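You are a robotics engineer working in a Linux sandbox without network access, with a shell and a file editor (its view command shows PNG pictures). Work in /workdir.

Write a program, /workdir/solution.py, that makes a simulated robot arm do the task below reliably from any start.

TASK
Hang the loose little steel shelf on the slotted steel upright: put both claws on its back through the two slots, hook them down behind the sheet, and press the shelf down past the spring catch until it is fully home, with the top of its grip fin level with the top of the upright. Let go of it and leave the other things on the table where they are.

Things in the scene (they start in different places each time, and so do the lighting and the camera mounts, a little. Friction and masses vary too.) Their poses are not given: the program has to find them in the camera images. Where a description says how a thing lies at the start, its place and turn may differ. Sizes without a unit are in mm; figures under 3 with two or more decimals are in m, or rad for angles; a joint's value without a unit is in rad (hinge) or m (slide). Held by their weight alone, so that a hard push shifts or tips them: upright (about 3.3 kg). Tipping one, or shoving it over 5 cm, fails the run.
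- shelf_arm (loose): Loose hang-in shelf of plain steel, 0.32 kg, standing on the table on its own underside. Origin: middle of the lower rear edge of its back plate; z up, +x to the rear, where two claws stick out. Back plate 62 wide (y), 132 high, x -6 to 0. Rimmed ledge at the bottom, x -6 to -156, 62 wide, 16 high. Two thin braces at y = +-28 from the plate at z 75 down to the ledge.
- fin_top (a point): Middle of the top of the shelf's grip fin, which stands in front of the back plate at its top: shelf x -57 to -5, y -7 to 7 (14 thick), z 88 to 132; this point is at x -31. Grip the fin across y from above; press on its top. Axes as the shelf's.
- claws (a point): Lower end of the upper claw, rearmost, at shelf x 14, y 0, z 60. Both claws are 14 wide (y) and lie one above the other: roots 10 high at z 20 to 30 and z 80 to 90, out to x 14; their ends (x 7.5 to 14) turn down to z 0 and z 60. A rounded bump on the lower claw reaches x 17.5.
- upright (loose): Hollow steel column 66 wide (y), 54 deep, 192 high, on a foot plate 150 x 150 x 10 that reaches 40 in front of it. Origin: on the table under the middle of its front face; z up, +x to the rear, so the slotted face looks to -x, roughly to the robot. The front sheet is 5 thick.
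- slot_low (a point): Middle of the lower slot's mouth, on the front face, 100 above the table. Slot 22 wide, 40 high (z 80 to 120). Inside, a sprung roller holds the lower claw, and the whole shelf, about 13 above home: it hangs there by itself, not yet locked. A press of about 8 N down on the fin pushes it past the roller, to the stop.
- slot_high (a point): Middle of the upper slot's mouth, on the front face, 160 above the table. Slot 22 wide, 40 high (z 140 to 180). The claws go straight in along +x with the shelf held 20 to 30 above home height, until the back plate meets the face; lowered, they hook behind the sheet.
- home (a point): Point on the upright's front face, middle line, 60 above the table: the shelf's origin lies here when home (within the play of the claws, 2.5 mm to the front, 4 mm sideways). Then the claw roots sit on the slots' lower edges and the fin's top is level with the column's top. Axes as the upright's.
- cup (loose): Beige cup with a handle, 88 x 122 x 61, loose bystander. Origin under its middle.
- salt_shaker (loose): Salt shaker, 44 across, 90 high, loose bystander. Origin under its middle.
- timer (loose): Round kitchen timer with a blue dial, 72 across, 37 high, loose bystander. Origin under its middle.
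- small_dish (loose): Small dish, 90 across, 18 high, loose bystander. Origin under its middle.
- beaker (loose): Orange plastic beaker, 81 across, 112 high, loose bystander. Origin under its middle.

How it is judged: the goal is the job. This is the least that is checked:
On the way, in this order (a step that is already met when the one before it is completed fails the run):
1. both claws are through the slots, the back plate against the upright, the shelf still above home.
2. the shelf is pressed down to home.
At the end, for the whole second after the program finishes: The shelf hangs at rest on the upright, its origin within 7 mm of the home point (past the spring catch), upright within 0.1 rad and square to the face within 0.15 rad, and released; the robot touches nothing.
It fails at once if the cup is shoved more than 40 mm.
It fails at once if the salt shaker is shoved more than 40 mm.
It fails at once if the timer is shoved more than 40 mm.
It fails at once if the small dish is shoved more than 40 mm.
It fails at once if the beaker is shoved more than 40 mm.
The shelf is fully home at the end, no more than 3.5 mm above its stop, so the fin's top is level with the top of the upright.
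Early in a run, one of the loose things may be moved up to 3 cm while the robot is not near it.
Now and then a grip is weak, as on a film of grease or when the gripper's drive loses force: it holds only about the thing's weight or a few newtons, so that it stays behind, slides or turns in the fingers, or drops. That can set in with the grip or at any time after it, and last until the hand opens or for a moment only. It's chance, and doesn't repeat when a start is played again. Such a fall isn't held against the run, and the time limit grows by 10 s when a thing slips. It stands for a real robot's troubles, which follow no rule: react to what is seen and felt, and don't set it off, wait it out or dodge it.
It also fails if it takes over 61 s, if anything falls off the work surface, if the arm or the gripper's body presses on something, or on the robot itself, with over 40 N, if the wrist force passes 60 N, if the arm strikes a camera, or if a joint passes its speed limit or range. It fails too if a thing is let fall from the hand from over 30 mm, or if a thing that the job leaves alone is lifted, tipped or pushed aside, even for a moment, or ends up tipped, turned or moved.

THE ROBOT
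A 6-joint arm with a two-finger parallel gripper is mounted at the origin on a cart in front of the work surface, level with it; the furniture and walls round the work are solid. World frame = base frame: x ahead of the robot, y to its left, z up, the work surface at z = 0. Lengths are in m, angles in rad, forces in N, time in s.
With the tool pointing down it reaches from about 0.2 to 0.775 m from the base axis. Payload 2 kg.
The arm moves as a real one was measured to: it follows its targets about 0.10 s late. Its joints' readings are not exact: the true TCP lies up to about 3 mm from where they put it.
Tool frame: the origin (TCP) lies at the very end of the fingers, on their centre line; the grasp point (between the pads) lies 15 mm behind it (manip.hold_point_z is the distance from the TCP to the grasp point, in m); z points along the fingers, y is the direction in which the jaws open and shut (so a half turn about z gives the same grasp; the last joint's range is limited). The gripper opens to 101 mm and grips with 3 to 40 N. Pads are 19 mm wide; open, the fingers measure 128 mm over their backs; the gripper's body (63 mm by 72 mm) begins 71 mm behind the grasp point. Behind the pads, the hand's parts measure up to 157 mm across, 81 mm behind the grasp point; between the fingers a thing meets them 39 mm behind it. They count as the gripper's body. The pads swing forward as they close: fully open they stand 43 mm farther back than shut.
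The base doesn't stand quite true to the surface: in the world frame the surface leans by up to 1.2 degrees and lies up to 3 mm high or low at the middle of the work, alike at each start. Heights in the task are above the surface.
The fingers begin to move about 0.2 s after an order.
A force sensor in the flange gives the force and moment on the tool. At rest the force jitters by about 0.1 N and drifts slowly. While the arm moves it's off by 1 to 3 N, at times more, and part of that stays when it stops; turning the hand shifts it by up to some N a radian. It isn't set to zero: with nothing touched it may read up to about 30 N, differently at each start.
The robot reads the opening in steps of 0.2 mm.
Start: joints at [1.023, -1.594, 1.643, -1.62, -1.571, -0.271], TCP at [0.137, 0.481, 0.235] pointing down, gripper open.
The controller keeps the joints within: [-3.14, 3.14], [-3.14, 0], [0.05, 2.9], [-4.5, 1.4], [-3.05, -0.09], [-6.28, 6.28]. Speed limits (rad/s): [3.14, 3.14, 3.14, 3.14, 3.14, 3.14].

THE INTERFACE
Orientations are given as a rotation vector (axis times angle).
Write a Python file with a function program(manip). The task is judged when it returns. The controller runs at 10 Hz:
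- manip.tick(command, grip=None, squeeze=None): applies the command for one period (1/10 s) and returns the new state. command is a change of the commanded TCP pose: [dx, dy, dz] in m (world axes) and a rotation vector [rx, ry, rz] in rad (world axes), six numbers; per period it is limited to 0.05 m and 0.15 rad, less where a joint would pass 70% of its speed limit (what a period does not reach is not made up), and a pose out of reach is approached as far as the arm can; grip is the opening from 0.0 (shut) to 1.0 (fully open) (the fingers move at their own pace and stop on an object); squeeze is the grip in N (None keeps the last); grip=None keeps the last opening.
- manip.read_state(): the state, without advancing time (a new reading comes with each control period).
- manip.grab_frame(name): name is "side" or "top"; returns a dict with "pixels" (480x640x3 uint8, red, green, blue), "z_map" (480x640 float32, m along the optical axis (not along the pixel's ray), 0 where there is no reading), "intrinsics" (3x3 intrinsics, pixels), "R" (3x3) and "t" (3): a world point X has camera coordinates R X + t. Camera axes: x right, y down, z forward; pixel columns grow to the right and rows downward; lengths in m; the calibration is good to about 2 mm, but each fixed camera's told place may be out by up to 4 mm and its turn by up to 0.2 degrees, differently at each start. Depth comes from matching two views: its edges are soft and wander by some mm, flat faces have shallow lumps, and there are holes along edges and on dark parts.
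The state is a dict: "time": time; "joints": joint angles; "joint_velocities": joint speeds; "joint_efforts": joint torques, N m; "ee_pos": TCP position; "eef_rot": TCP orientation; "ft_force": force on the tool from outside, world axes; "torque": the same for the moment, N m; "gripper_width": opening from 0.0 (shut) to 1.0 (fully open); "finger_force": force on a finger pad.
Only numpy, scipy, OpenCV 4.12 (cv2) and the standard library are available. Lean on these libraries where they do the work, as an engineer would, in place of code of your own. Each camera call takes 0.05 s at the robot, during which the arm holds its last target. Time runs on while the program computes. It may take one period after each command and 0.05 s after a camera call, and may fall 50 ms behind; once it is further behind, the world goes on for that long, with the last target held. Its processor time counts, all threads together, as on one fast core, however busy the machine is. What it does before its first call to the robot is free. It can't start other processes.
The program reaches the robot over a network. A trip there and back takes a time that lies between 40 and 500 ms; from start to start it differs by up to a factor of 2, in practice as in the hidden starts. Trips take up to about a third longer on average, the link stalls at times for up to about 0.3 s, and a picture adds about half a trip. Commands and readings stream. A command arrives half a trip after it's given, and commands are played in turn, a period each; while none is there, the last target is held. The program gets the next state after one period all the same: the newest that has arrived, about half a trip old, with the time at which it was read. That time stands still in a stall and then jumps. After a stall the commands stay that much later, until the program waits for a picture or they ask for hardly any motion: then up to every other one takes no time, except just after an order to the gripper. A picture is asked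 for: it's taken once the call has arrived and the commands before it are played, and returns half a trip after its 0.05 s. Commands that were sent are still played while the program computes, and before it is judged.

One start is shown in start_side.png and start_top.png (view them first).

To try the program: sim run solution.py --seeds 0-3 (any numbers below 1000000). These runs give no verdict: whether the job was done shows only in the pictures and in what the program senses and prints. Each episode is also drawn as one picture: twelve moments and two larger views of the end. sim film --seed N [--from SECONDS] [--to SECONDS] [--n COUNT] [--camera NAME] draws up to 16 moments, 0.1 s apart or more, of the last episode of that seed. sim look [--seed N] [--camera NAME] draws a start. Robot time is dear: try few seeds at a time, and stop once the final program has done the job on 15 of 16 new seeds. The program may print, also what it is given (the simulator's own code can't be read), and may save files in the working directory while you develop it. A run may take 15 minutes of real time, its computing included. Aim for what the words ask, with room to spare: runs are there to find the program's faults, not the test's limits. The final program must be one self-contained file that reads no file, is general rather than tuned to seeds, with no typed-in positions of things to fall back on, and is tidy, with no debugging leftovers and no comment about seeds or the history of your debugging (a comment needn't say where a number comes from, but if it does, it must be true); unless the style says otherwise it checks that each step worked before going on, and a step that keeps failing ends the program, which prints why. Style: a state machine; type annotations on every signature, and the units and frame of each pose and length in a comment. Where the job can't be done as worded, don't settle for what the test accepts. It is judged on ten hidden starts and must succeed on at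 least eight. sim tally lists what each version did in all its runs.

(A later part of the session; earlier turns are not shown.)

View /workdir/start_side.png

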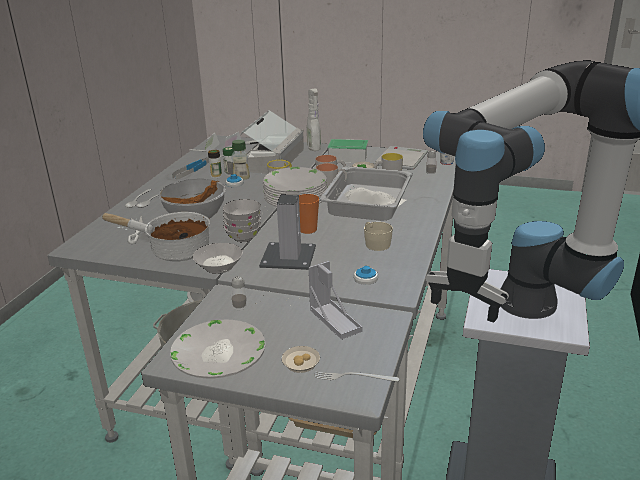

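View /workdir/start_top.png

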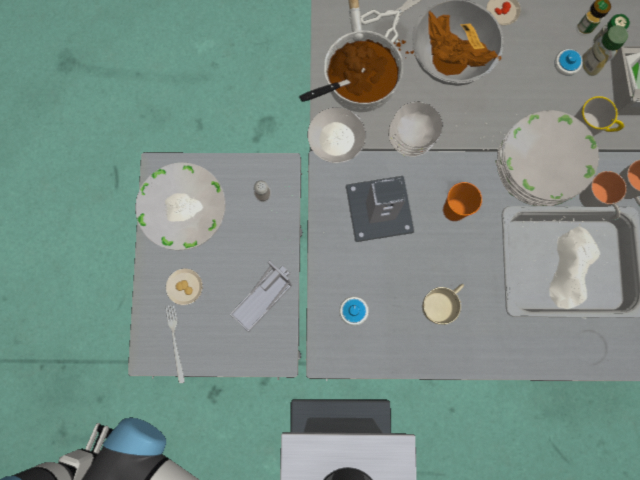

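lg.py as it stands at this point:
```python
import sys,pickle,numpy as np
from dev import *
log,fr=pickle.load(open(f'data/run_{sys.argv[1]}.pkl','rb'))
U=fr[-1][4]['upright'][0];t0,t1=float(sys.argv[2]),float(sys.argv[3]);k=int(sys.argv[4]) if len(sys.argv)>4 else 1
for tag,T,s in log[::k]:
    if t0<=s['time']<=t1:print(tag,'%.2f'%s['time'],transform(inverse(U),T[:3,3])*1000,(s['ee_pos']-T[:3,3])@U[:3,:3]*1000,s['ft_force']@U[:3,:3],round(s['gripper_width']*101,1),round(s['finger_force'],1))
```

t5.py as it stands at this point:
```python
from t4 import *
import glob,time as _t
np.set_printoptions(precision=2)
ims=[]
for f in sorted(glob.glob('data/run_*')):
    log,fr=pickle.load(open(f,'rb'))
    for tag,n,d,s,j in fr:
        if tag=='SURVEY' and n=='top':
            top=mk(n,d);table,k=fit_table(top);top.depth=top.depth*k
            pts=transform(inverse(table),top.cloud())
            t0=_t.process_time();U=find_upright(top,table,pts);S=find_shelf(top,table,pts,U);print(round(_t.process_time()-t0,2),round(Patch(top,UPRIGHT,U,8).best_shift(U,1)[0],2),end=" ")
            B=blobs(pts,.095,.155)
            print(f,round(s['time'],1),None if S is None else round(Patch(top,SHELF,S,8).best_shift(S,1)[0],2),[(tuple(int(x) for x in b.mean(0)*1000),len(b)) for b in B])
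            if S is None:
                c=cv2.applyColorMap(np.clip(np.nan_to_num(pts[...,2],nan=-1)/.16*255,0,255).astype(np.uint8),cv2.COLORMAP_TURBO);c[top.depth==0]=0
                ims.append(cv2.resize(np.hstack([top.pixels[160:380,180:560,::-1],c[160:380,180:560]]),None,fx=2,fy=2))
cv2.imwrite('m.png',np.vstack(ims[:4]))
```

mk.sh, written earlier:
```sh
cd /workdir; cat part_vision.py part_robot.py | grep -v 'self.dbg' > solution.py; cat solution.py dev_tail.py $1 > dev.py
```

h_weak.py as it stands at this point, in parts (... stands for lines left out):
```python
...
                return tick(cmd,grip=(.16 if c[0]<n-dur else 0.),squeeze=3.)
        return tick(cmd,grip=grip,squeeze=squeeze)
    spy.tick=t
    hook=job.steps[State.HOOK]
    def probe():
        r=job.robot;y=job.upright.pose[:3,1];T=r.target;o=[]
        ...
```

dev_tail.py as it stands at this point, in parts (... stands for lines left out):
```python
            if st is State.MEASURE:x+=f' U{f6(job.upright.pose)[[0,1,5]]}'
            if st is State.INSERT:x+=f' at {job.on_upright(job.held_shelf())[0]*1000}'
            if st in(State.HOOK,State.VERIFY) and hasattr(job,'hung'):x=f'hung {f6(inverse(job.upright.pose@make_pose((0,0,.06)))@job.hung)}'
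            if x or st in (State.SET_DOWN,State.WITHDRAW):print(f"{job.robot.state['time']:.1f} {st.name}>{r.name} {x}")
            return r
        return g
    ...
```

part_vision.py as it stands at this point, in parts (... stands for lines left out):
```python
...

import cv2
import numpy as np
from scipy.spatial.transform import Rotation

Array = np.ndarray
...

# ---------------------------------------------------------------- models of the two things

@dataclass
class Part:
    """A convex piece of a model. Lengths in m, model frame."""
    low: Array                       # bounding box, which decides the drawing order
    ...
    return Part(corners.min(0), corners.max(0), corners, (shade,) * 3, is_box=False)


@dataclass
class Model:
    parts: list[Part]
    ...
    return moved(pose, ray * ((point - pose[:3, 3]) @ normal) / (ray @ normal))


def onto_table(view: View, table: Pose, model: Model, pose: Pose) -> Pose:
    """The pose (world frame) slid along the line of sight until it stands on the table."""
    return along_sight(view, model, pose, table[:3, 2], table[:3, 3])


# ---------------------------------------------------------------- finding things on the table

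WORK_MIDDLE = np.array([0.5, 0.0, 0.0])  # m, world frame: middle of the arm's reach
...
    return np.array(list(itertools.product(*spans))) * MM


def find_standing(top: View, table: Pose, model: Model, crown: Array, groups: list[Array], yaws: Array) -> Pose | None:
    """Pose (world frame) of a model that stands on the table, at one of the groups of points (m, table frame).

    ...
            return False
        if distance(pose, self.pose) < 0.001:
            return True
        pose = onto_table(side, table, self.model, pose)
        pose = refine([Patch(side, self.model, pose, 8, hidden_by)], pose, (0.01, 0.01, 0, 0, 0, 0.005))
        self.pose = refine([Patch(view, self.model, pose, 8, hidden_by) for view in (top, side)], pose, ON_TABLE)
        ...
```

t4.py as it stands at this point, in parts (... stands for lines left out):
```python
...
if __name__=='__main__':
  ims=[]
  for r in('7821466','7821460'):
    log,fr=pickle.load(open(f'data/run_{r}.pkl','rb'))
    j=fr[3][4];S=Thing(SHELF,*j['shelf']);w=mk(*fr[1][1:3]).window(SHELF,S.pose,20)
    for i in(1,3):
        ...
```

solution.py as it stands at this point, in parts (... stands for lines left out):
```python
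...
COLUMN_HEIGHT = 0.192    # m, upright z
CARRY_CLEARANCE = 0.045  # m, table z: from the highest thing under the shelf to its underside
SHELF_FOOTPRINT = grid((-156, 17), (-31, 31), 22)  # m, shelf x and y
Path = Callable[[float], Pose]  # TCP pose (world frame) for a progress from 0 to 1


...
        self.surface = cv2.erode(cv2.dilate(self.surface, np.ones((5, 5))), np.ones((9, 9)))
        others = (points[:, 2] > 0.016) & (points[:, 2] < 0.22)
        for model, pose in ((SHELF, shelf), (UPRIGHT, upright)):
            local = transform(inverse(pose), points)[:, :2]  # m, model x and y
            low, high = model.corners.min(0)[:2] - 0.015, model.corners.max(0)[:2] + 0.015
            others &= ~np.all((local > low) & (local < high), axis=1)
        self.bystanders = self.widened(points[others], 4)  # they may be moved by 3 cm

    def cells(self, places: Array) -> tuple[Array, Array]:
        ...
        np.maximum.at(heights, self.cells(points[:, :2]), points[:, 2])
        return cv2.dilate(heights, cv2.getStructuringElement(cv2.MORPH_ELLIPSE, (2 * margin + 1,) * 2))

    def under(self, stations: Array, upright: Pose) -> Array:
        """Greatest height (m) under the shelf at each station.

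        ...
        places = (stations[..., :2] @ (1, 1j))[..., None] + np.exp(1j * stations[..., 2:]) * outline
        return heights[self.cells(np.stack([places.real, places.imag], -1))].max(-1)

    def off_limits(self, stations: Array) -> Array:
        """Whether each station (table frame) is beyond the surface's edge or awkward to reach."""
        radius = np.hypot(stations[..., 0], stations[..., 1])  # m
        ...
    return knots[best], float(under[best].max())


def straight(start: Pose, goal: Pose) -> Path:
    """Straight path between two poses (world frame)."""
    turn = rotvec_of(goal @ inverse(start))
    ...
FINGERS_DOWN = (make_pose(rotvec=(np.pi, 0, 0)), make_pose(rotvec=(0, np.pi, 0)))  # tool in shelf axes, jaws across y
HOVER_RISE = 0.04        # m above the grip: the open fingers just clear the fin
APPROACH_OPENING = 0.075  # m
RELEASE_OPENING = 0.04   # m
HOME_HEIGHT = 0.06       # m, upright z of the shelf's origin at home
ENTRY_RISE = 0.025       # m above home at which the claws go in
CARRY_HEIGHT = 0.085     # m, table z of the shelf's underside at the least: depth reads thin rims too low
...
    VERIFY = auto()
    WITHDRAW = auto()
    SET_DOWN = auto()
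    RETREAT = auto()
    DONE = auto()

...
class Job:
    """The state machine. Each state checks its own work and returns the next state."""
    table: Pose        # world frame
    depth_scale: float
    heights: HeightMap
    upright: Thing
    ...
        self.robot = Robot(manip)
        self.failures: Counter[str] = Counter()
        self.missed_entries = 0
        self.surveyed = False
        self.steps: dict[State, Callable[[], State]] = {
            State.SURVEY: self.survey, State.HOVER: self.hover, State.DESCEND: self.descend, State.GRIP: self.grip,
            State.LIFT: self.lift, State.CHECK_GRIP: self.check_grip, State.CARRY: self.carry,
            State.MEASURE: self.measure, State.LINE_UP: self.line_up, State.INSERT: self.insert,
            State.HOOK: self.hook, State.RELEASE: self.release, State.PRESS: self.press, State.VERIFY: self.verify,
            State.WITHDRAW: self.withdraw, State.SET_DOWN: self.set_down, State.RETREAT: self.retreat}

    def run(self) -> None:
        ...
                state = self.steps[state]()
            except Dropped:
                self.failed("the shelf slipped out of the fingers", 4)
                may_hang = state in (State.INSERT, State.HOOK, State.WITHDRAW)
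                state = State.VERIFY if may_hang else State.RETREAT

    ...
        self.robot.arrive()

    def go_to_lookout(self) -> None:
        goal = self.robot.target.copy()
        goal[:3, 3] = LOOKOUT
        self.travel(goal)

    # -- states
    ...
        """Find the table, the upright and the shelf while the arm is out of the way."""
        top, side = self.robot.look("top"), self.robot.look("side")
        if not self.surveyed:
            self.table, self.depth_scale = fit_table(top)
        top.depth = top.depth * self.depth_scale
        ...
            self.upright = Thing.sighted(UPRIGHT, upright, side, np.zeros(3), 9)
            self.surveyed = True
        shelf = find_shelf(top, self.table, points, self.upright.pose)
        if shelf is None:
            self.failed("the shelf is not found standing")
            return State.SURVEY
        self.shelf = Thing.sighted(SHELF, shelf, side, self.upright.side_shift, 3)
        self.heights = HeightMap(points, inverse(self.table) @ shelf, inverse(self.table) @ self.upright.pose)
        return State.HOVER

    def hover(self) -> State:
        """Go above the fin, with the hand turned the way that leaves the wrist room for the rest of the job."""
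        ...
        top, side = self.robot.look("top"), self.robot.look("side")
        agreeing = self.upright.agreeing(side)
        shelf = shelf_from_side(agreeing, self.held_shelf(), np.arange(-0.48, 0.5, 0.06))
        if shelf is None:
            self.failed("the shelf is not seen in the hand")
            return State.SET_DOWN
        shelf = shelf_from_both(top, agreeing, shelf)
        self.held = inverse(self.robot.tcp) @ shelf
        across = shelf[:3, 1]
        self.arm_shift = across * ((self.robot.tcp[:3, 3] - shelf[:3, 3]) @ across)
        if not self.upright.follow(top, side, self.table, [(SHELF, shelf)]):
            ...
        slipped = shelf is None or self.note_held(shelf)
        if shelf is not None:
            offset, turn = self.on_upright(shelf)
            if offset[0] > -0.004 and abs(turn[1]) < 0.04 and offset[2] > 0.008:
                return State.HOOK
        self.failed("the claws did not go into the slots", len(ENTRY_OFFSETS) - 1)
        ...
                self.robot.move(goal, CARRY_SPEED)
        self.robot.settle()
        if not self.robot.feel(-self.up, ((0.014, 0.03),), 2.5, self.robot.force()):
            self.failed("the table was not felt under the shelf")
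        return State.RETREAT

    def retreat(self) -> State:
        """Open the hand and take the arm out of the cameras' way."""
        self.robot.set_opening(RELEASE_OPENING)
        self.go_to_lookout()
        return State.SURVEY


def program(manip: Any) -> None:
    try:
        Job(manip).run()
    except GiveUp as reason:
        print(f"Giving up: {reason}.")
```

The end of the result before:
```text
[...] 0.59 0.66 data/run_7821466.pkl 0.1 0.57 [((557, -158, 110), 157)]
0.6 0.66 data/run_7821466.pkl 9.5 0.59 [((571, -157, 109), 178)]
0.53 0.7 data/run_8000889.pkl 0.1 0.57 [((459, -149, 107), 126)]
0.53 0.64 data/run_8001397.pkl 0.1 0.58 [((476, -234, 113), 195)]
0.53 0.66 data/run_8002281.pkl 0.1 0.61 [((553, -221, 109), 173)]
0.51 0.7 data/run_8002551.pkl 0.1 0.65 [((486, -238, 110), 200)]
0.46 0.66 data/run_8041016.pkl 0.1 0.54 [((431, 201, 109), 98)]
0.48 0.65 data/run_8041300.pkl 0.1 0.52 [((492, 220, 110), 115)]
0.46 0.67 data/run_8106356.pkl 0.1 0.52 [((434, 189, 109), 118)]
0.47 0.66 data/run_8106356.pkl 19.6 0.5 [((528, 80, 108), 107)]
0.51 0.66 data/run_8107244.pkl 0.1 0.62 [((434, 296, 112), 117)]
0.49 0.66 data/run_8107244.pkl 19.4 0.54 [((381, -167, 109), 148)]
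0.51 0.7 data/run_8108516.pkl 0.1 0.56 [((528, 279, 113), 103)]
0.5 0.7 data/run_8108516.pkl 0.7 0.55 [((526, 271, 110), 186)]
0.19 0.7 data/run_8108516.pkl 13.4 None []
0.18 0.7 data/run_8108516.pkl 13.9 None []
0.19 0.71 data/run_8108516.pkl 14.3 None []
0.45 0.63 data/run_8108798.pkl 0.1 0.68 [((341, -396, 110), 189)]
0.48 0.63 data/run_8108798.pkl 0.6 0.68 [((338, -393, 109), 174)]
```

```bash
cd /workdir; python3 - <<'E'
s=open('part_robot.py').read()
s=s.replace('''        goal = self.robot.target.copy()
        goal[:3, 3] = LOOKOUT
        self.travel(goal)''','''        self.travel(make_pose(LOOKOUT, (0, 0, yaw_of(self.robot.target))) @ FINGERS_DOWN[0])''')
s=s.replace("self.upright.side_shift, 3)","self.upright.side_shift, 4)")
open('part_robot.py','w').write(s)
s=open('h_weak.py').read()
s=s[:s.index("    hook=job.steps")]+"CASES=[('MEASURE',8,-5),('LINE_UP',9,-5),('INSERT',19,-5),('INSERT',27,-5),('CARRY',10,999),('CARRY',10,-5)]\n"
s=s.replace("(.16 if","(.145 if")
open('h_weak.py','w').write(s)
E
sed -i 's/(State.SET_DOWN,State.WITHDRAW)/(State.SET_DOWN,State.WITHDRAW,State.CHECK_GRIP)/' dev_tail.py; rm -rf data/lock*; sh mk.sh h_weak.py; sim run dev.py --seeds 12-17
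```

```text
seed 12: ran (20.62 s, 2.11 s of it while the program computed)
  peaks (forces smoothed over 0.04 s; joint_speed as a share of its limit): {'wrist_N': 4.63, 'joint_speed': 0.43}
  printed:
    INJECT MEASURE 8 -5
    0.2 SURVEY>HOVER id 8431872 S[ 575.  -189.3   -4.4  -13.5] U[639.8 -30.3  -9.4]
    7.9 GRIP>LIFT  S[ 595.  -180.    -4.3  -13. ] U[639.8 -30.3  -9.4]
    9.4 CHECK_GRIP>CARRY 
    13.9 s: the shelf is not seen in the hand
    13.9 MEASURE>SET_DOWN inhand [0. 0. 0. 0. 0. 0.] U[639.8 -30.3  -9.4]
    14.4 s: the shelf slipped out of the fingers
    17.4 s: the shelf is not found standing
    17.4 SURVEY>SURVEY  S[ 595.  -180.    -4.3  -13. ] U[639.7 -30.3  -9.2]
    17.9 s: the shelf is not found standing
    17.9 SURVEY>SURVEY  S[ 595.  -180.    -4.3  -13. ] U[639.8 -30.3  -9.4]
    18.4 s: the shelf is not found standing
    18.4 SURVEY>SURVEY  S[ 595.  -180.    -4.3  -13. ] U[639.7 -30.2  -9.3]
    GIVEUP the shelf is not found standing
seed 13: ran (48.72 s, 2.17 s of it while the program computed)
  peaks (forces smoothed over 0.04 s; joint_speed as a share of its limit): {'wrist_N': 27.51, 'joint_speed': 0.57}
  printed:
    INJECT LINE_UP 9 -5
    0.2 SURVEY>HOVER id 8432192 S[ 512.  -175.9   -2.   -19.5] U[612.8  11.8  -6.9]
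    7.0 GRIP>LIFT  S[ 512.  -175.9   -2.   -19.5] U[612.8  11.8  -6.9]
    8.5 CHECK_GRIP>CARRY 
    12.7 MEASURE>LINE_UP inhand [-0.6  2.4  1.5  0.   0.4  0.1] U[627.   -8.3  -6.8]
    14.7 s: the shelf is not seen in the hand
    14.7 LINE_UP>SET_DOWN inhand [-0.6  2.4  1.5  0.   0.4  0.1]
    14.9 s: the shelf slipped out of the fingers
    18.1 SURVEY>HOVER id 8432192 S[614.7  -5.3   1.1  -5.9] U[627.   -8.3  -6.8]
    23.7 GRIP>LIFT  S[614.7  -5.3   1.1  -5.9] U[627.   -8.3  -6.8]
    26.1 CHECK_GRIP>CARRY 
    30.1 MEASURE>LINE_UP inhand [-6.8  2.  11.7 -0.   2.2 -0. ] U[627.   -8.3  -6.8]
    31.7 LINE_UP>INSERT inhand [-5.8  2.   9.2 -0.   2.3 -0. ]
    36.0 INSERT>HOOK inhand [-7.1  2.   8.5 -0.   3.  -0. ] at [ 0.6  0.  23.6]
    37.6 HOOK>RELEASE hung [-0.1 -0.  10.9 -0.   1.  -0. ]
    The shelf is home: seen -1.4 mm from its stop.
    47.2 VERIFY>DONE hung [-0.8  0.7 -1.4 -0.  -0.4  0. ]
seed 14: ran (56.36 s, 2.17 s of it while the program computed)
  peaks (forces smoothed over 0.04 s; joint_speed as a share of its limit): {'wrist_N': 30.16, 'joint_speed': 0.43}
  printed:
    INJECT INSERT 19 -5
    0.2 SURVEY>HOVER id 8432075 S[455.4 180.4   1.8   3.6] U[618.5 -77.   10.3]
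    6.2 GRIP>LIFT  S[455.4 180.4   1.8   3.6] U[618.5 -77.   10.3]
    7.7 CHECK_GRIP>CARRY 
    12.2 MEASURE>LINE_UP inhand [ 3.2  4.3 -1.9  0.   0.4  0.3] U[603.9 -72.4  10.8]
    13.8 LINE_UP>INSERT inhand [ 0.9  4.3 -2.1  0.   0.4  0.3]
    17.2 s: the claws did not go into the slots
    17.2 INSERT>WITHDRAW inhand [ 0.9  4.3 -2.1  0.   0.4  0.3] at [-1.7 -0.1 25. ]
    19.0 WITHDRAW>LINE_UP 
    19.6 s: the shelf has moved in the fingers
    19.6 LINE_UP>LINE_UP inhand [  8.5   4.3 -11.3   0.  -10.9   0.3]
    19.6 s: the shelf has slid too far in the fingers
    19.6 LINE_UP>SET_DOWN inhand [  8.5   4.3 -11.3   0.  -10.9   0.3]
    24.3 SET_DOWN>RETREAT 
    27.8 SURVEY>HOVER id 8432075 S[514.9 -90.   -3.5  10.2] U[603.9 -72.4  10.8]
    33.1 GRIP>LIFT  S[514.9 -90.   -3.5  10.2] U[603.9 -72.4  10.8]
    34.6 CHECK_GRIP>CARRY 
    38.2 MEASURE>LINE_UP inhand [ 5.3  4.3 -4.2  0.  -1.6 -0.2] U[603.9 -72.4  10.8]
    39.7 LINE_UP>INSERT inhand [ 3.2  4.3 -4.4  0.  -1.6 -0.2]
    43.9 INSERT>HOOK inhand [ 2.8  4.3 -4.7  0.  -1.4 -0.2] at [ 0.6  0.  24.3]
    46.0 HOOK>RELEASE hung [-1.7 -0.   8.5  0.   1.  -0. ]
    The shelf is home: seen -2.9 mm from its stop.
    54.7 VERIFY>DONE hung [-0.5  0.2 -2.9  0.  -0.6 -0.3]
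seed 15: ran (40.26 s, 1.65 s of it while the program computed)
  peaks (forces smoothed over 0.04 s; joint_speed as a share of its limit): {'wrist_N': 29.27, 'joint_speed': 0.54}
  printed:
    INJECT INSERT 27 -5
    0.2 SURVEY>HOVER id 8432358 S[484.1 291.1   5.6 -19.8] U[ 667.  -103.1  -12.9]
    7.2 GRIP>LIFT  S[472.4 267.2   5.2 -19.8] U[ 667.  -103.1  -12.9]
    8.7 CHECK_GRIP>CARRY 
    8.8 s: the shelf slipped out of the fingers
    12.3 SURVEY>HOVER id 8432358 S[506.4 246.2   4.5 -24.7] U[ 667.  -103.1  -12.9]
    17.9 GRIP>LIFT  S[506.4 246.2   4.5 -24.7] U[ 667.  -103.1  -12.9]
    19.4 CHECK_GRIP>CARRY 
    23.8 MEASURE>LINE_UP inhand [ 2.5  2.4 -1.9 -0.   0.1 -0.1] U[ 667.  -103.1  -12.9]
    25.3 LINE_UP>INSERT inhand [ 1.1  2.4 -2.5 -0.   0.2 -0.1]
    29.4 INSERT>HOOK inhand [ -1.6   2.4 -17.4   0.    1.   -0.1] at [-1.7 -0.1 10. ]
    30.0 HOOK>RELEASE hung [-2.3 -0.1  8.7 -0.   0.8 -0. ]
    The shelf is home: seen -2.0 mm from its stop.
    38.8 VERIFY>DONE hung [-0.8 -0.1 -2.   0.  -0.7 -0.1]
seed 16: ran (47.09 s, 1.71 s of it while the program computed)
  peaks (forces smoothed over 0.04 s; joint_speed as a share of its limit): {'wrist_N': 27.79, 'joint_speed': 0.43}
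  printed:
    INJECT CARRY 10 999
    0.2 SURVEY>HOVER id 8464674 S[ 526.6  150.3    2.6 -124.6] U[659.1  -4.7 -10. ]
    7.2 GRIP>LIFT  S[ 526.5  180.5    3.1 -125.1] U[659.1  -4.7 -10. ]
    8.7 CHECK_GRIP>CARRY 
    9.9 s: the force on the pads has sagged
    10.8 s: the grip is weak
    10.8 CHECK_GRIP>SET_DOWN 
    13.8 SET_DOWN>RETREAT 
    17.6 SURVEY>HOVER id 8464674 S[526.9  54.6   1.  -80.7] U[659.1  -4.7 -10. ]
    23.2 GRIP>LIFT  S[526.9  54.6   1.  -80.7] U[659.1  -4.7 -10. ]
    24.6 CHECK_GRIP>CARRY 
    28.7 MEASURE>LINE_UP inhand [-5.6 -3.8 -2.2 -0.   0.6 -0.2] U[659.1  -4.7 -10. ]
    30.3 LINE_UP>INSERT inhand [-5.9 -3.8 -1.3 -0.   0.6 -0.2]
    34.2 INSERT>HOOK inhand [-6.1 -3.8 -1.3 -0.   0.7 -0.2] at [ 1.7  0.1 24.5]
    36.0 HOOK>RELEASE hung [-1.4  0.  10.1 -0.   1.1  0. ]
    The shelf is home: seen -1.6 mm from its stop.
    45.6 VERIFY>DONE hung [-0.   0.3 -1.6  0.  -0.7 -0. ]
seed 17: ran (15.13 s, 0.92 s of it while the program computed)
  peaks (forces smoothed over 0.04 s; joint_speed as a share of its limit): {'wrist_N': 4.12, 'joint_speed': 0.44}
  printed:
    INJECT CARRY 10 -5
    0.2 SURVEY>HOVER id 8494560 S[592.3 174.2   3.1  -2.2] U[ 625.4 -110.6    4.2]
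    6.2 GRIP>LIFT  S[592.3 174.2   3.1  -2.2] U[ 625.4 -110.6    4.2]
    7.8 CHECK_GRIP>CARRY 
    9.0 s: the force on the pads has sagged
    9.7 s: the grip is weak
    9.7 CHECK_GRIP>SET_DOWN 
    9.8 s: the shelf slipped out of the fingers
    12.9 s: the shelf is not found standing
    12.9 SURVEY>SURVEY  S[592.3 174.2   3.1  -2.2] U[640.1 -94.6   4.2]
    13.2 s: the shelf is not found standing
    13.2 SURVEY>SURVEY  S[592.3 174.2   3.1  -2.2] U[640.1 -94.6   4.2]
    13.4 s: the shelf is not found standing
    13.4 SURVEY>SURVEY  S[592.3 174.2   3.1  -2.2] U[640.1 -94.6   4.2]
    GIVEUP the shelf is not found standing
seed 12 drawn, picture: /workdir/pics/film_24_12.png
seed 13 drawn, picture: /workdir/pics/film_24_13.png
seed 14 drawn, picture: /workdir/pics/film_24_14.png
seed 15 drawn, picture: /workdir/pics/film_24_15.png
seed 16 drawn, picture: /workdir/pics/film_24_16.png
seed 17 drawn, picture: /workdir/pics/film_24_17.png
6 run
```

```bash
cd /workdir; python3 -c "
import cv2,numpy as np
cv2.imwrite('m.png',np.vstack([cv2.imread(f'pics/film_24_{k}.png')[675:] for k in (12,17)]))"; python3 lg.py 8432358 7 9.3; python3 lg.py 8494560 8.6 10; sim film --seed 17 --from 8.8 --to 9.9 --n 12 --camera side;  f=$(ls -t pics/part* | head -1); python3 -c "
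import cv2,numpy as np
im=cv2.imread('$f');x,y=115,70
cv2.imwrite('m2.png',np.vstack([np.hstack([cv2.resize(im[r*225+y:r*225+y+90,c*300+x:c*300+x+90],None,fx=3,fy=3,interpolation=cv2.INTER_CUBIC) for c in range(4)]) for r in range(3)]))"; sim tally | tail -2
```

View /workdir/m.png

View /workdir/m2.png

```text
GRIP 7.01 [-305.3  321.4   96. ] [-0.  0.  0.] [-3.6 -3.3  2.6] 19.0 0.0
GRIP 7.11 [-305.3  321.4   96. ] [0.2 0.1 0.3] [-2.9 -2.6  6. ] 13.1 36.0
GRIP 7.21 [-305.3  321.4   96. ] [0.2 0.1 0.3] [-3.1 -3.   5.8] 13.1 36.0
LIFT 7.31 [-305.3  321.4   99.5] [ 0.1  0.1 -3.2] [-2.7 -3.   1.8] 13.1 35.5
LIFT 7.41 [-305.3  321.4  106.6] [-0.3 -0.2 -8.5] [-3.5 -2.9 -2.1] 13.1 35.1
LIFT 7.51 [-305.3  321.4  117.2] [ -0.3  -0.2 -13.5] [-3.5 -1.9 -2.3] 13.1 35.1
LIFT 7.61 [-305.3  321.4  131.4] [ -0.3  -0.2 -18.4] [-3.7 -2.8 -2.1] 13.1 35.1
LIFT 7.71 [-305.3  321.4  145.6] [ -0.2  -0.1 -19.9] [-3.5 -3.6 -1.9] 13.1 35.1
LIFT 7.81 [-305.3  321.4  159.8] [ -0.1  -0.1 -19.9] [-3.1 -3.4 -1.1] 13.1 35.1
LIFT 7.91 [-305.3  321.4  170.4] [ -0.   -0.  -16.6] [-2.3 -3.2 -0.3] 13.1 35.1
LIFT 8.01 [-305.3  321.4  177.5] [ -0.1  -0.  -12.4] [-4.3 -2.5 -1.8] 13.1 35.1
LIFT 8.11 [-305.3  321.4  181. ] [-0.1 -0.  -7.3] [-4.6 -1.9 -1.3] 13.1 35.1
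CHECK_GRIP 8.21 [-305.3  321.4  181. ] [-0.1 -0.  -2.1] [-3.3 -2.7 -0.3] 13.1 35.1
CHECK_GRIP 8.31 [-305.3  321.4  181. ] [-0.1 -0.1 -0.4] [-3.9 -2.2 -1.5] 13.1 35.1
CHECK_GRIP 8.41 [-305.3  321.4  181. ] [-0.1 -0.1 -0.3] [-3.7 -2.5 -1.5] 13.1 35.1
CARRY 8.77 [-308.8  320.1  181. ] [ 3.4  1.3 -0.1] [-3.1 -2.9  2.2] 2.8 0.0
RETREAT 8.87 [-308.8  320.1  181. ] [ 1.5  0.6 -0. ] [-3.7 -2.7  2.5] 0.0 0.0
RETREAT 8.97 [-308.8  320.1  181. ] [0.2 0.1 0. ] [-3.4 -2.8  2. ] -0.0 0.0
RETREAT 9.07 [-308.8  320.1  181. ] [0. 0. 0.] [-3.3 -2.8  2. ] 4.0 0.0
RETREAT 9.17 [-308.8  320.1  181. ] [-0.  0.  0.] [-3.1 -2.6  2.1] 16.6 0.0
RETREAT 9.27 [-308.8  320.1  181. ] [-0. -0.  0.] [-3.1 -2.5  2.3] 29.4 0.0
CARRY 8.69 [-138.7  287.7  182.2] [15.3 11.1 -0.2] [ 8.6  1.  -6.1] 13.1 35.9
CARRY 8.79 [-143.4  274.8  182.2] [ 9.2 17.2 -0.1] [ 6.8  0.4 -5.1] 13.1 35.9
CARRY 8.89 [-145.4  261.2  182.2] [ 4.4 19.4 -0.1] [ 7.1  0.6 -3.8] 13.1 35.8
CARRY 8.99 [-145.9  247.4  182.2] [ 1.6 20.2 -0.1] [ 5.1  0.8 -5.1] 13.9 11.6
CHECK_GRIP 9.09 [-145.9  247.4  182.2] [ 0.2  6.7 -0.2] [ 7.4 -3.6 -5.6] 13.9 5.0
CHECK_GRIP 9.19 [-145.9  247.4  182.2] [ 0.   0.7 -0.1] [ 8.1 -0.2 -1.8] 14.6 0.0
CHECK_GRIP 9.29 [-145.9  247.4  182.2] [0. 0. 0.] [ 7.8  0.  -2. ] 14.6 0.0
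CHECK_GRIP 9.39 [-145.9  247.4  182.2] [ 0. -0.  0.] [ 8.  -0.1 -1.4] 14.6 0.0
SET_DOWN 9.75 [-145.9  247.4  179.2] [0.  0.  2.9] [ 7.9  0.4 -1.6] 0.0 0.0
RETREAT 9.85 [-145.9  247.4  179.2] [0.  0.  1.1] [ 8.2 -0.8 -1.3] -0.0 0.0
RETREAT 9.95 [-145.9  247.4  179.2] [-0.   0.   0.1] [ 7.2 -1.  -1.1] -0.0 0.0
picture: /workdir/pics/part_5_17.png
version 6, dev.py: 6 runs, on seeds 12-17; peak wrist force 30 N, highest fall 59 mm, largest shift of a thing to be left alone 6 mm
The program as it stands hasn't run.
```

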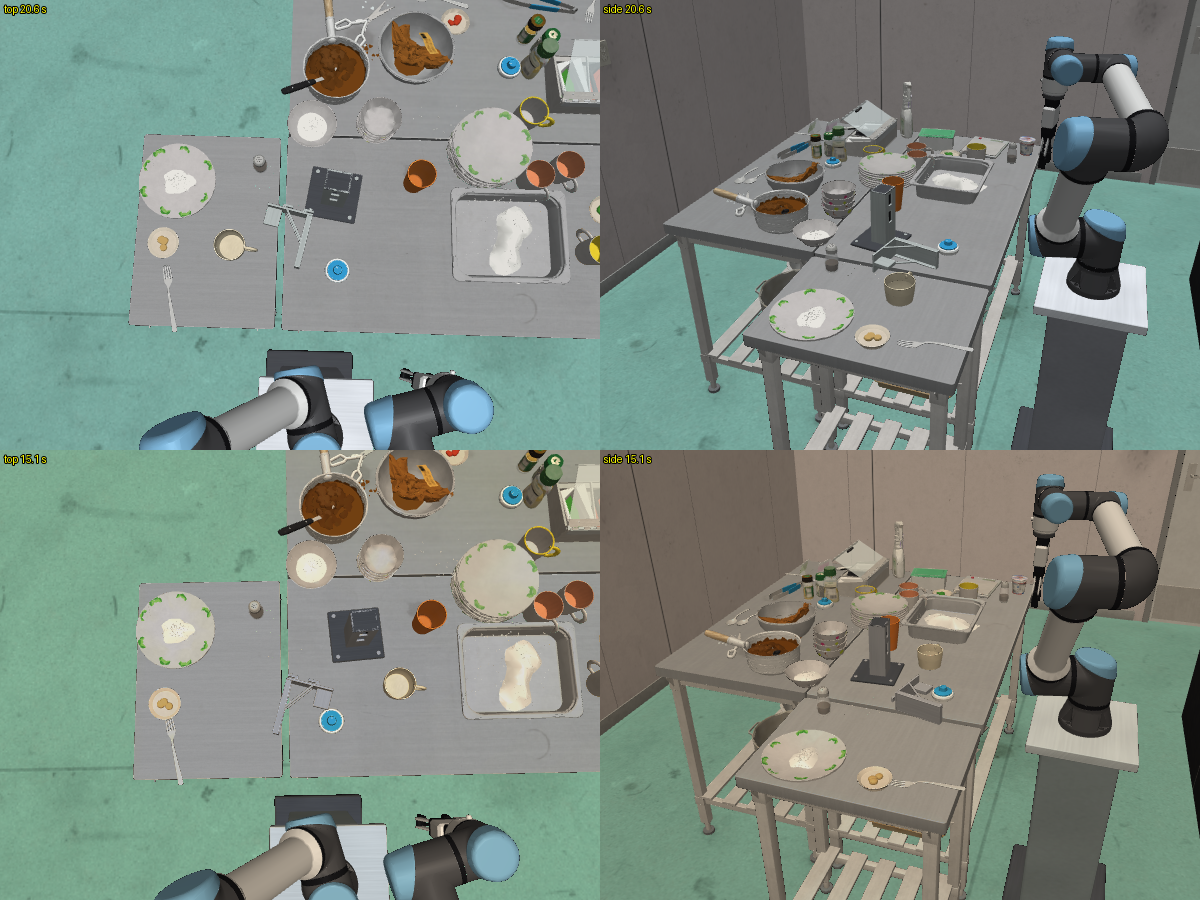

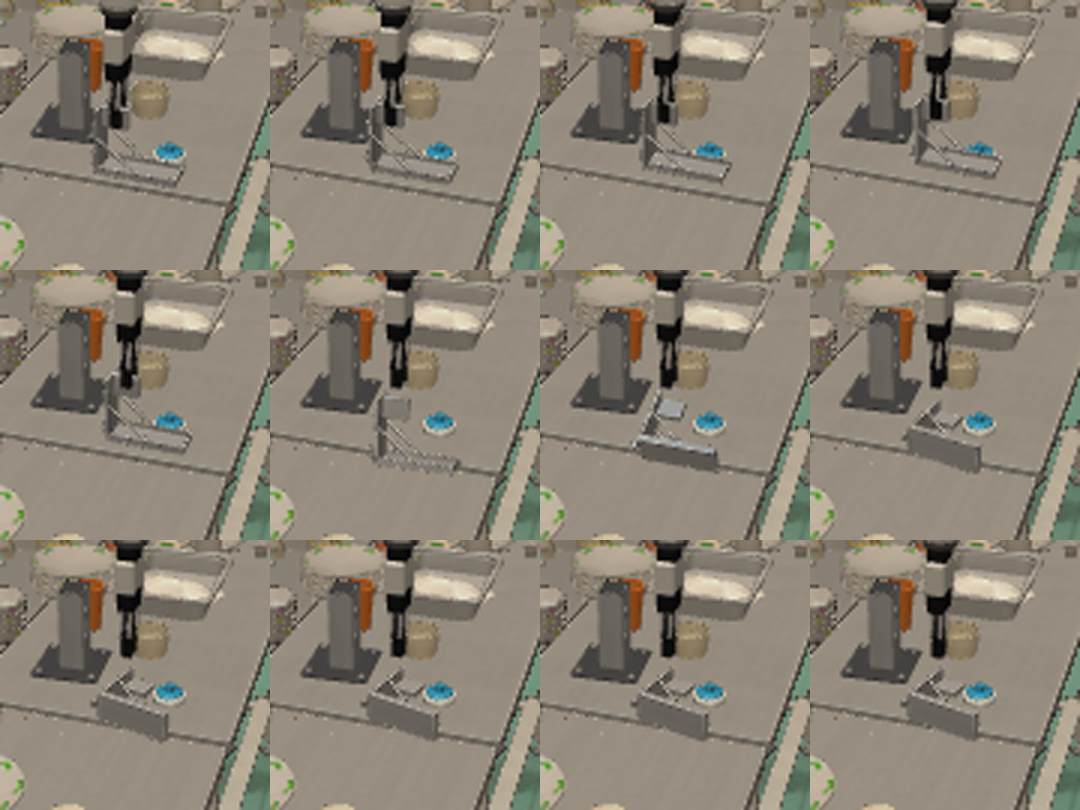

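```bash
cd /workdir; python3 - <<'E'
s=open('part_vision.py').read()
def rep(a,b,new):
    global s
    i=s.index(a);j=s.index(b,i);s=s[:i]+new+s[j:]
rep("def onto_table","# ---------------------------------------------------------------- finding","")
rep("def find_standing","@dataclass\nclass Thing",'''def best_resting(top: View, table: Pose, model: Model, guesses: list[Pose], reach: int) -> Pose | None:
    """Pose (world frame) of a model that rests on the table within reach px of one of the guesses (table frame)."""
    def match(guess: Pose, reach: int) -> tuple[float, Pose]:
        score, pose = Patch(top, model, guess, reach + 4).best_shift(guess, reach)
        return score, along_sight(top, model, pose, table[:3, 2], guess[:3, 3])

    if not guesses:
        return None
    coarse = sorted((match(table @ guess, reach) for guess in guesses), key=itemgetter(0))
    fine = [match(nudged(pose, np.r_[0, 0, 0, table[:3, 2] @ pose[:3, :3] * turn], model.corners.mean(0)), 4)
            for _, pose in coarse[-4:] for turn in (-0.05, -0.025, 0, 0.025, 0.05)]
    pose = max(fine, key=itemgetter(0))[1]
    vertical = np.abs(table[:3, 2] @ pose[:3, :3]) > 0.5  # which of its own axes
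    pose = refine([Patch(top, model, pose, 8)], pose, np.r_[0.01 * ~vertical, 0.1 * vertical])
    return pose if match(pose, 1)[0] > GOOD_MATCH else None


def standing_guesses(groups: list[Array], crown: Sequence[float], yaws: Array) -> list[Pose]:
    """Poses (table frame) that put a crown (m, model x and y) on each group of points, at each heading (rad)."""
    return [make_pose((*group[:, :2].mean(0), 0), (0, 0, yaw)) @ make_pose((-crown[0], -crown[1], 0))
            for group in groups for yaw in yaws]


def find_upright(top: View, table: Pose, points: Array) -> Pose | None:
    """Pose (world frame) of the upright; points is the top view's cloud (m, table frame)."""
    guesses = standing_guesses(blobs(points, 0.165, 0.215), (0.027, 0), np.arange(-0.75, 0.8, 0.125))
    return best_resting(top, table, UPRIGHT, guesses, 9)


def find_shelf(top: View, table: Pose, points: Array, upright: Pose) -> Pose | None:
    """Pose of the standing shelf, given the upright's (world frame) and the top view's cloud (m, table frame)."""
    local = transform(inverse(upright) @ table, points)  # m, upright frame
    column = (local[..., 0] > -0.01) & (local[..., 0] < 0.085) & (np.abs(local[..., 1]) < 0.06)
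    groups = blobs(np.where(column[..., None], np.nan, points), 0.095, 0.16)
    return best_resting(top, table, SHELF, standing_guesses(groups, (-0.018, 0), np.arange(0, 2 * np.pi, 0.125)), 9)


def find_toppled(top: View, table: Pose, fell_from: Pose) -> Pose | None:
    """Pose of the shelf lying on either side, near the pose that it fell from (both world frame)."""
    above = inverse(table) @ fell_from
    place = transform(above, (-0.05, 0, 0))[:2]  # m, table x and y
    guesses = [make_pose((*place, 0.031), (0, 0, yaw_of(above) + turn)) @ make_pose((0.05, 0, 0), (roll, 0, 0))
               for turn in np.arange(-1.2, 1.25, 0.1) for roll in (-np.pi / 2, np.pi / 2)]
    return best_resting(top, table, SHELF, guesses, 50)


''')
s=s.replace("pose = onto_table(side, table, self.model, pose)","pose = along_sight(side, self.model, pose, table[:3, 2], self.pose[:3, 3])")
open('part_vision.py','w').write(s)

s=open('part_robot.py').read()
rep("    def under(","    def off_limits",'''    def at(self, places: Array, upright: Pose) -> Array:
        """Height (m) at places (m, x and y); they and the upright's pose are in the table frame."""
        solid = [np.c_[face, np.full(len(face), height)]
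                 for face, height in ((grid((0, 54), (-33, 33)), COLUMN_HEIGHT), (grid((-40, 110), (-75, 75)), 0.01))]
        return np.maximum(self.bystanders, self.widened(transform(upright, np.vstack(solid)), 2))[self.cells(places)]

    def under(self, stations: Array, upright: Pose) -> Array:
        """Greatest height (m) under the shelf at each station.

        A station is x and y of the fin (m) and the shelf's heading (rad); they and the upright's pose are in
        the table frame.
        """
        outline = (SHELF_FOOTPRINT - SHELF.pivot[:2]) @ (1, 1j)
        places = (stations[..., :2] @ (1, 1j))[..., None] + np.exp(1j * stations[..., 2:]) * outline
        return self.at(np.stack([places.real, places.imag], -1), upright).max(-1)

''')
s=s.replace('''            local = transform(inverse(pose), points)[:, :2]  # m, model x and y
            low, high = model.corners.min(0)[:2] - 0.015, model.corners.max(0)[:2] + 0.015
            others &= ~np.all((local > low) & (local < high), axis=1)
''','''            outline = ConvexHull(transform(pose, model.corners)[:, :2]).equations
            others &= (points[:, :2] @ outline[:, :2].T + outline[:, 2]).max(1) > 0.015
''')
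s=s.replace('''def straight(''','''def roll_upright(lying: Pose, slide: Array, progress: float) -> Pose:
    """Pose of a shelf that is rolled from its side onto its base, and moved by slide (m); all in the table frame."""
    side = np.sign(lying[2, 1])
    rolled = nudged(lying, np.eye(6)[3] * -side * progress * np.pi / 2, np.array([0, -0.031 * side, 0]))
    return moved(rolled, slide * progress ** 2 + (0, 0, ROLL_LIFT * np.sqrt(progress)))


def plan_roll(heights: HeightMap, upright: Pose, lying: Pose) -> tuple[Pose, Array] | None:
    """How to stand up a lying shelf without the leaning hand meeting anything; both poses are in the table frame.

    Returns the TCP pose (shelf frame) that pinches the back plate and the slide (m, table frame) for roll_upright.
    """
    side = np.sign(lying[2, 1])
    slides = np.c_[np.vstack([(0, 0), grid((-90, 90), (-90, 90), 25)]), np.zeros(82)]
    marks = np.linspace(0, 1, 9)
    rolls = [roll_upright(lying, np.zeros(3), mark) for mark in marks]
    shifts = marks[:, None, None] ** 2 * slides  # m: mark, slide, table axis
    stations = station_of(rolls[-1]) + shifts
    under = heights.under(stations, upright)
    place_cost = (np.linalg.norm(slides, axis=1) + 0.2 * (under[-1] > 0) + 10 * np.maximum(under[5:] - 0.01, 0).mean(0)
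                  + heights.off_limits(stations[-1]))
    plans = []
    for lean in (0.78, 0.5):  # rad from the vertical at the start
        along = np.array([0, -side * np.cos(lean), -np.sin(lean)])  # the fingers' direction, shelf frame
        pinch = make_pose(PINCH_POINT * (1, side, 1))
        pinch[:3, :3] = np.c_[np.cross((1, 0, 0), along), (1, 0, 0), along]
        hand = np.array([transform(roll @ pinch, HAND_POINTS) for roll in rolls])[:, None] + shifts[:, :, None]
        wrist = np.hypot(hand[..., -1, 0], hand[..., -1, 1])  # m from the base axis
        clear = np.all(hand[..., 2] > heights.at(hand[..., :2], upright), axis=2) & (wrist > 0.25) & (wrist < 0.76)
        plans += [(cost - 0.1 * lean, pinch, slide)
                  for cost, slide, fits in zip(place_cost, slides, clear.all(0)) if fits]
    return min(plans, key=itemgetter(0))[1:] if plans else None


def straight(''',1)
s=s.replace('''    slides = np.c_[np.vstack([(0, 0), grid((-90, 90), (-90, 90), 25)]), np.zeros(82)]
''','''    slides = np.pad(grid((-90, 90), (-90, 90), 25), ((0, 0), (0, 1)))
''')
s=s.replace('''Path = Callable''','''PINCH_POINT = np.array([-0.003, 0.019, 0.108])  # m, shelf frame: the TCP on the back plate beside the fin
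ROLL_LIFT = 0.013        # m, table z: how far the shelf is raised while it is rolled upright
HAND_POINTS = np.array(  # m, tool frame: outline of the nearly shut hand, ending at the wrist's middle
    [(x * width, y * span, -back) for back, width, span in
     ((30, 12, 30), (60, 18, 45), (90, 36, 55), (125, 36, 55), (160, 42, 42), (195, 45, 45), (230, 45, 45))
     for x in (-1, 1) for y in (-1, 0, 1)] + [(0, 0, -330)]) * MM
Path = Callable''')
s=s.replace("    RETREAT = auto()","    STAND_UP = auto()\n    RETREAT = auto()")
s=s.replace("State.SET_DOWN: self.set_down, State.RETREAT: self.retreat}","State.SET_DOWN: self.set_down, State.STAND_UP: self.stand_up,\n            State.RETREAT: self.retreat}")
s=s.replace('''        if shelf is None:
            self.failed("the shelf is not found standing")
            return State.SURVEY
        self.shelf = Thing.sighted(SHELF, shelf, side, self.upright.side_shift, 4)
        self.heights = HeightMap(points, inverse(self.table) @ shelf, inverse(self.table) @ self.upright.pose)
        return State.HOVER
''','''        following = State.HOVER
        if shelf is None and self.last_held is not None:
            shelf, following = find_toppled(top, self.table, self.last_held), State.STAND_UP
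        if shelf is None:
            self.failed("the shelf is not found standing or lying on its side")
            return State.SURVEY
        self.shelf = Thing.sighted(SHELF, shelf, side, self.upright.side_shift, 4)
        self.heights = HeightMap(points, inverse(self.table) @ shelf, inverse(self.table) @ self.upright.pose)
        return following
''')
s=s.replace('''        self.surveyed = False
''','''        self.surveyed = False
        self.last_held: Pose | None = None  # where the shelf last left the fingers, world frame
''')
s=s.replace('''                may_hang =''','''                self.last_held = self.held_shelf()
                may_hang =''')
s=s.replace('''            self.failed("the table was not felt under the shelf")
        return State.RETREAT
''','''            self.failed("the table was not felt under the shelf")
        self.last_held = self.held_shelf()
        return State.RETREAT

    def stand_up(self) -> State:
        """Pinch the back plate of the toppled shelf and roll it onto its base. The next survey checks the result."""
        self.failed("the shelf lies on its side", 2)
        lying = inverse(self.table) @ self.shelf.pose
        plan = plan_roll(self.heights, inverse(self.table) @ self.upright.pose, lying)
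        if plan is None:
            raise GiveUp("the shelf lies on its side where the hand has no room to stand it up")
        pinch, slide = plan
        if self.robot.target[:3, 1] @ self.shelf.pose[:3, 0] < 0:
            pinch = pinch @ make_pose(rotvec=(0, 0, np.pi))

        def path(progress: float) -> Pose:
            return self.table @ roll_upright(lying, slide, progress) @ pinch

        before = path(0) @ make_pose((0, 0, -0.04))
        self.robot.step(self.robot.target, PINCH_OPENING)
        self.robot.move(moved(before, self.up * 0.16), 0.35)
        self.robot.move(before, 0.2)
        self.robot.arrive()
        if not self.robot.feel(before[:3, 2], ((0.03, 0.04),), 5.0, self.robot.force()):
            self.robot.set_opening(0.0)
        if 0.003 < self.robot.opening < 0.009:
            self.robot.run(path, 0.15, 0.8)
            self.robot.settle()
            self.robot.feel(-self.up, ((0.016, ROLL_LIFT + 0.012),), 3.0, self.robot.force())
            self.last_held = self.robot.tcp @ inverse(pinch)
        self.robot.set_opening(PINCH_OPENING)
        self.robot.shift(self.robot.target[:3, 2] * -0.04, 0.15)
        self.go_to_lookout()
        return State.SURVEY
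''')
s=s.replace("RELEASE_OPENING = 0.04   # m","RELEASE_OPENING = 0.04   # m\nPINCH_OPENING = 0.034    # m, round the back plate")
s=s.replace("abs(turn[1]) < 0.04 and offset[2] > 0.008","abs(turn[1]) < 0.04 and offset[2] > -0.005")
open('part_robot.py','w').write(s)
s=open('part_vision.py').read()
s=s.replace("from scipy.spatial.tr","from scipy.spatial import ConvexHull\nfrom scipy.spatial.tr")
open('part_vision.py','w').write(s)
E
sh mk.sh; cat > t6.py <<'E'
from t4 import *
import time as _t
np.set_printoptions(precision=3)
ims=[]
for r in('8108516','8431872','8494560'):
    log,fr=pickle.load(open(f'data/run_{r}.pkl','rb'))
    tag,n,d,s,j=[f for f in fr if f[1]=='top'][-1]
    last=[T for t,T,s in log if t in('CARRY','MEASURE','SET_DOWN') and s['finger_force']>2][-1]@j['held']
    top=mk(n,d);top.depth=top.depth*j['depth_scale'];table=j['table'];t0=_t.process_time()
    S=find_toppled(top,table,last);print(r,_t.process_time()-t0,f6(last),None if S is None else (f6(S),Patch(top,SHELF,S,8).best_shift(S,1)[0]))
    if S is None:continue
    pts=transform(inverse(table),top.cloud());U=inverse(table)@j['upright'][0];L=inverse(table)@S
    H=HeightMap(pts,L,U);t0=_t.process_time();pl=plan_roll(H,U,L);print(pl,_t.process_time()-t0)
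    im=top.pixels[...,::-1].copy();c=top.render(SHELF,S,(0,0,640,480)).sum(2);im[c>.5,2]=255
    if pl:
        E=table@roll_upright(L,pl[1],1);c=top.render(SHELF,E,(0,0,640,480)).sum(2);im[c>.5,1]=255
        for P in(S,E):
            for u in top.project(transform(P@pl[0],HAND_POINTS)):cv2.circle(im,tuple(int(x) for x in u),1,(255,0,0),-1)
    ims.append(cv2.resize(im[140:400,180:520],None,fx=2,fy=2))
cv2.imwrite('m.png',np.hstack(ims))
E
OMP_NUM_THREADS=1 python3 t6.py;  OMP_NUM_THREADS=1 cp m.png m2.png;OMP_NUM_THREADS=1 python3 t5.py | cut -c1-50 | awk '{print $5}' | tr '\n' ' '
```

View /workdir/m2.png

```text
8108516 0.47272802 [428.5 126.2  85.7   1.    0.3  11.5] (array([491.9,  84.6,  30.6,  90.8,  -6.5,  -7.2]), 0.6422156704008946)
(array([[ 0.   ,  1.   ,  0.   , -0.003],
       [ 0.703,  0.   , -0.711,  0.019],
       [-0.711,  0.   , -0.703,  0.108],
       [ 0.   ,  0.   ,  0.   ,  1.   ]]), array([0., 0., 0.])) 0.00604441
8431872 0.44977718 [551.4 -17.6  93.7   2.8  20.3  -9.1] (array([604.6,  23.3,  30.8, -88.5,  10.1,  -9.6]), 0.6598301734539183)
(array([[-0.   ,  1.   ,  0.   , -0.003],
       [ 0.479,  0.   ,  0.878, -0.019],
       [ 0.878,  0.   , -0.479,  0.108],
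       [ 0.   ,  0.   ,  0.   ,  1.   ]]), array([-0.068,  0.09 ,  0.   ])) 0.005770030000000093
8494560 0.4670642999999999 [510.  139.6  89.4   1.1   0.5  -0.2] (array([573.6, 183.9,  34.4,  87.7,  29.1,  29. ]), 0.4093633915826187)
(array([[ 0.   ,  1.   ,  0.   , -0.003],
       [ 0.479,  0.   , -0.878,  0.019],
       [-0.878,  0.   , -0.479,  0.108],
       [ 0.   ,  0.   ,  0.   ,  1.   ]]), array([-0.09,  0.09,  0.  ])) 0.00593323999999984
0.63 0.57 0.59 0.57 0.58 0.61 0.65 0.54 0.52 0.52 0.5 0.62 0.54 0.56 0.55 None None None 0.68 0.68 0.65 None None None None 0.44 0.5 0.63 0.41 0.67 0.66 0.61 0.48 0.54 None None None None
```

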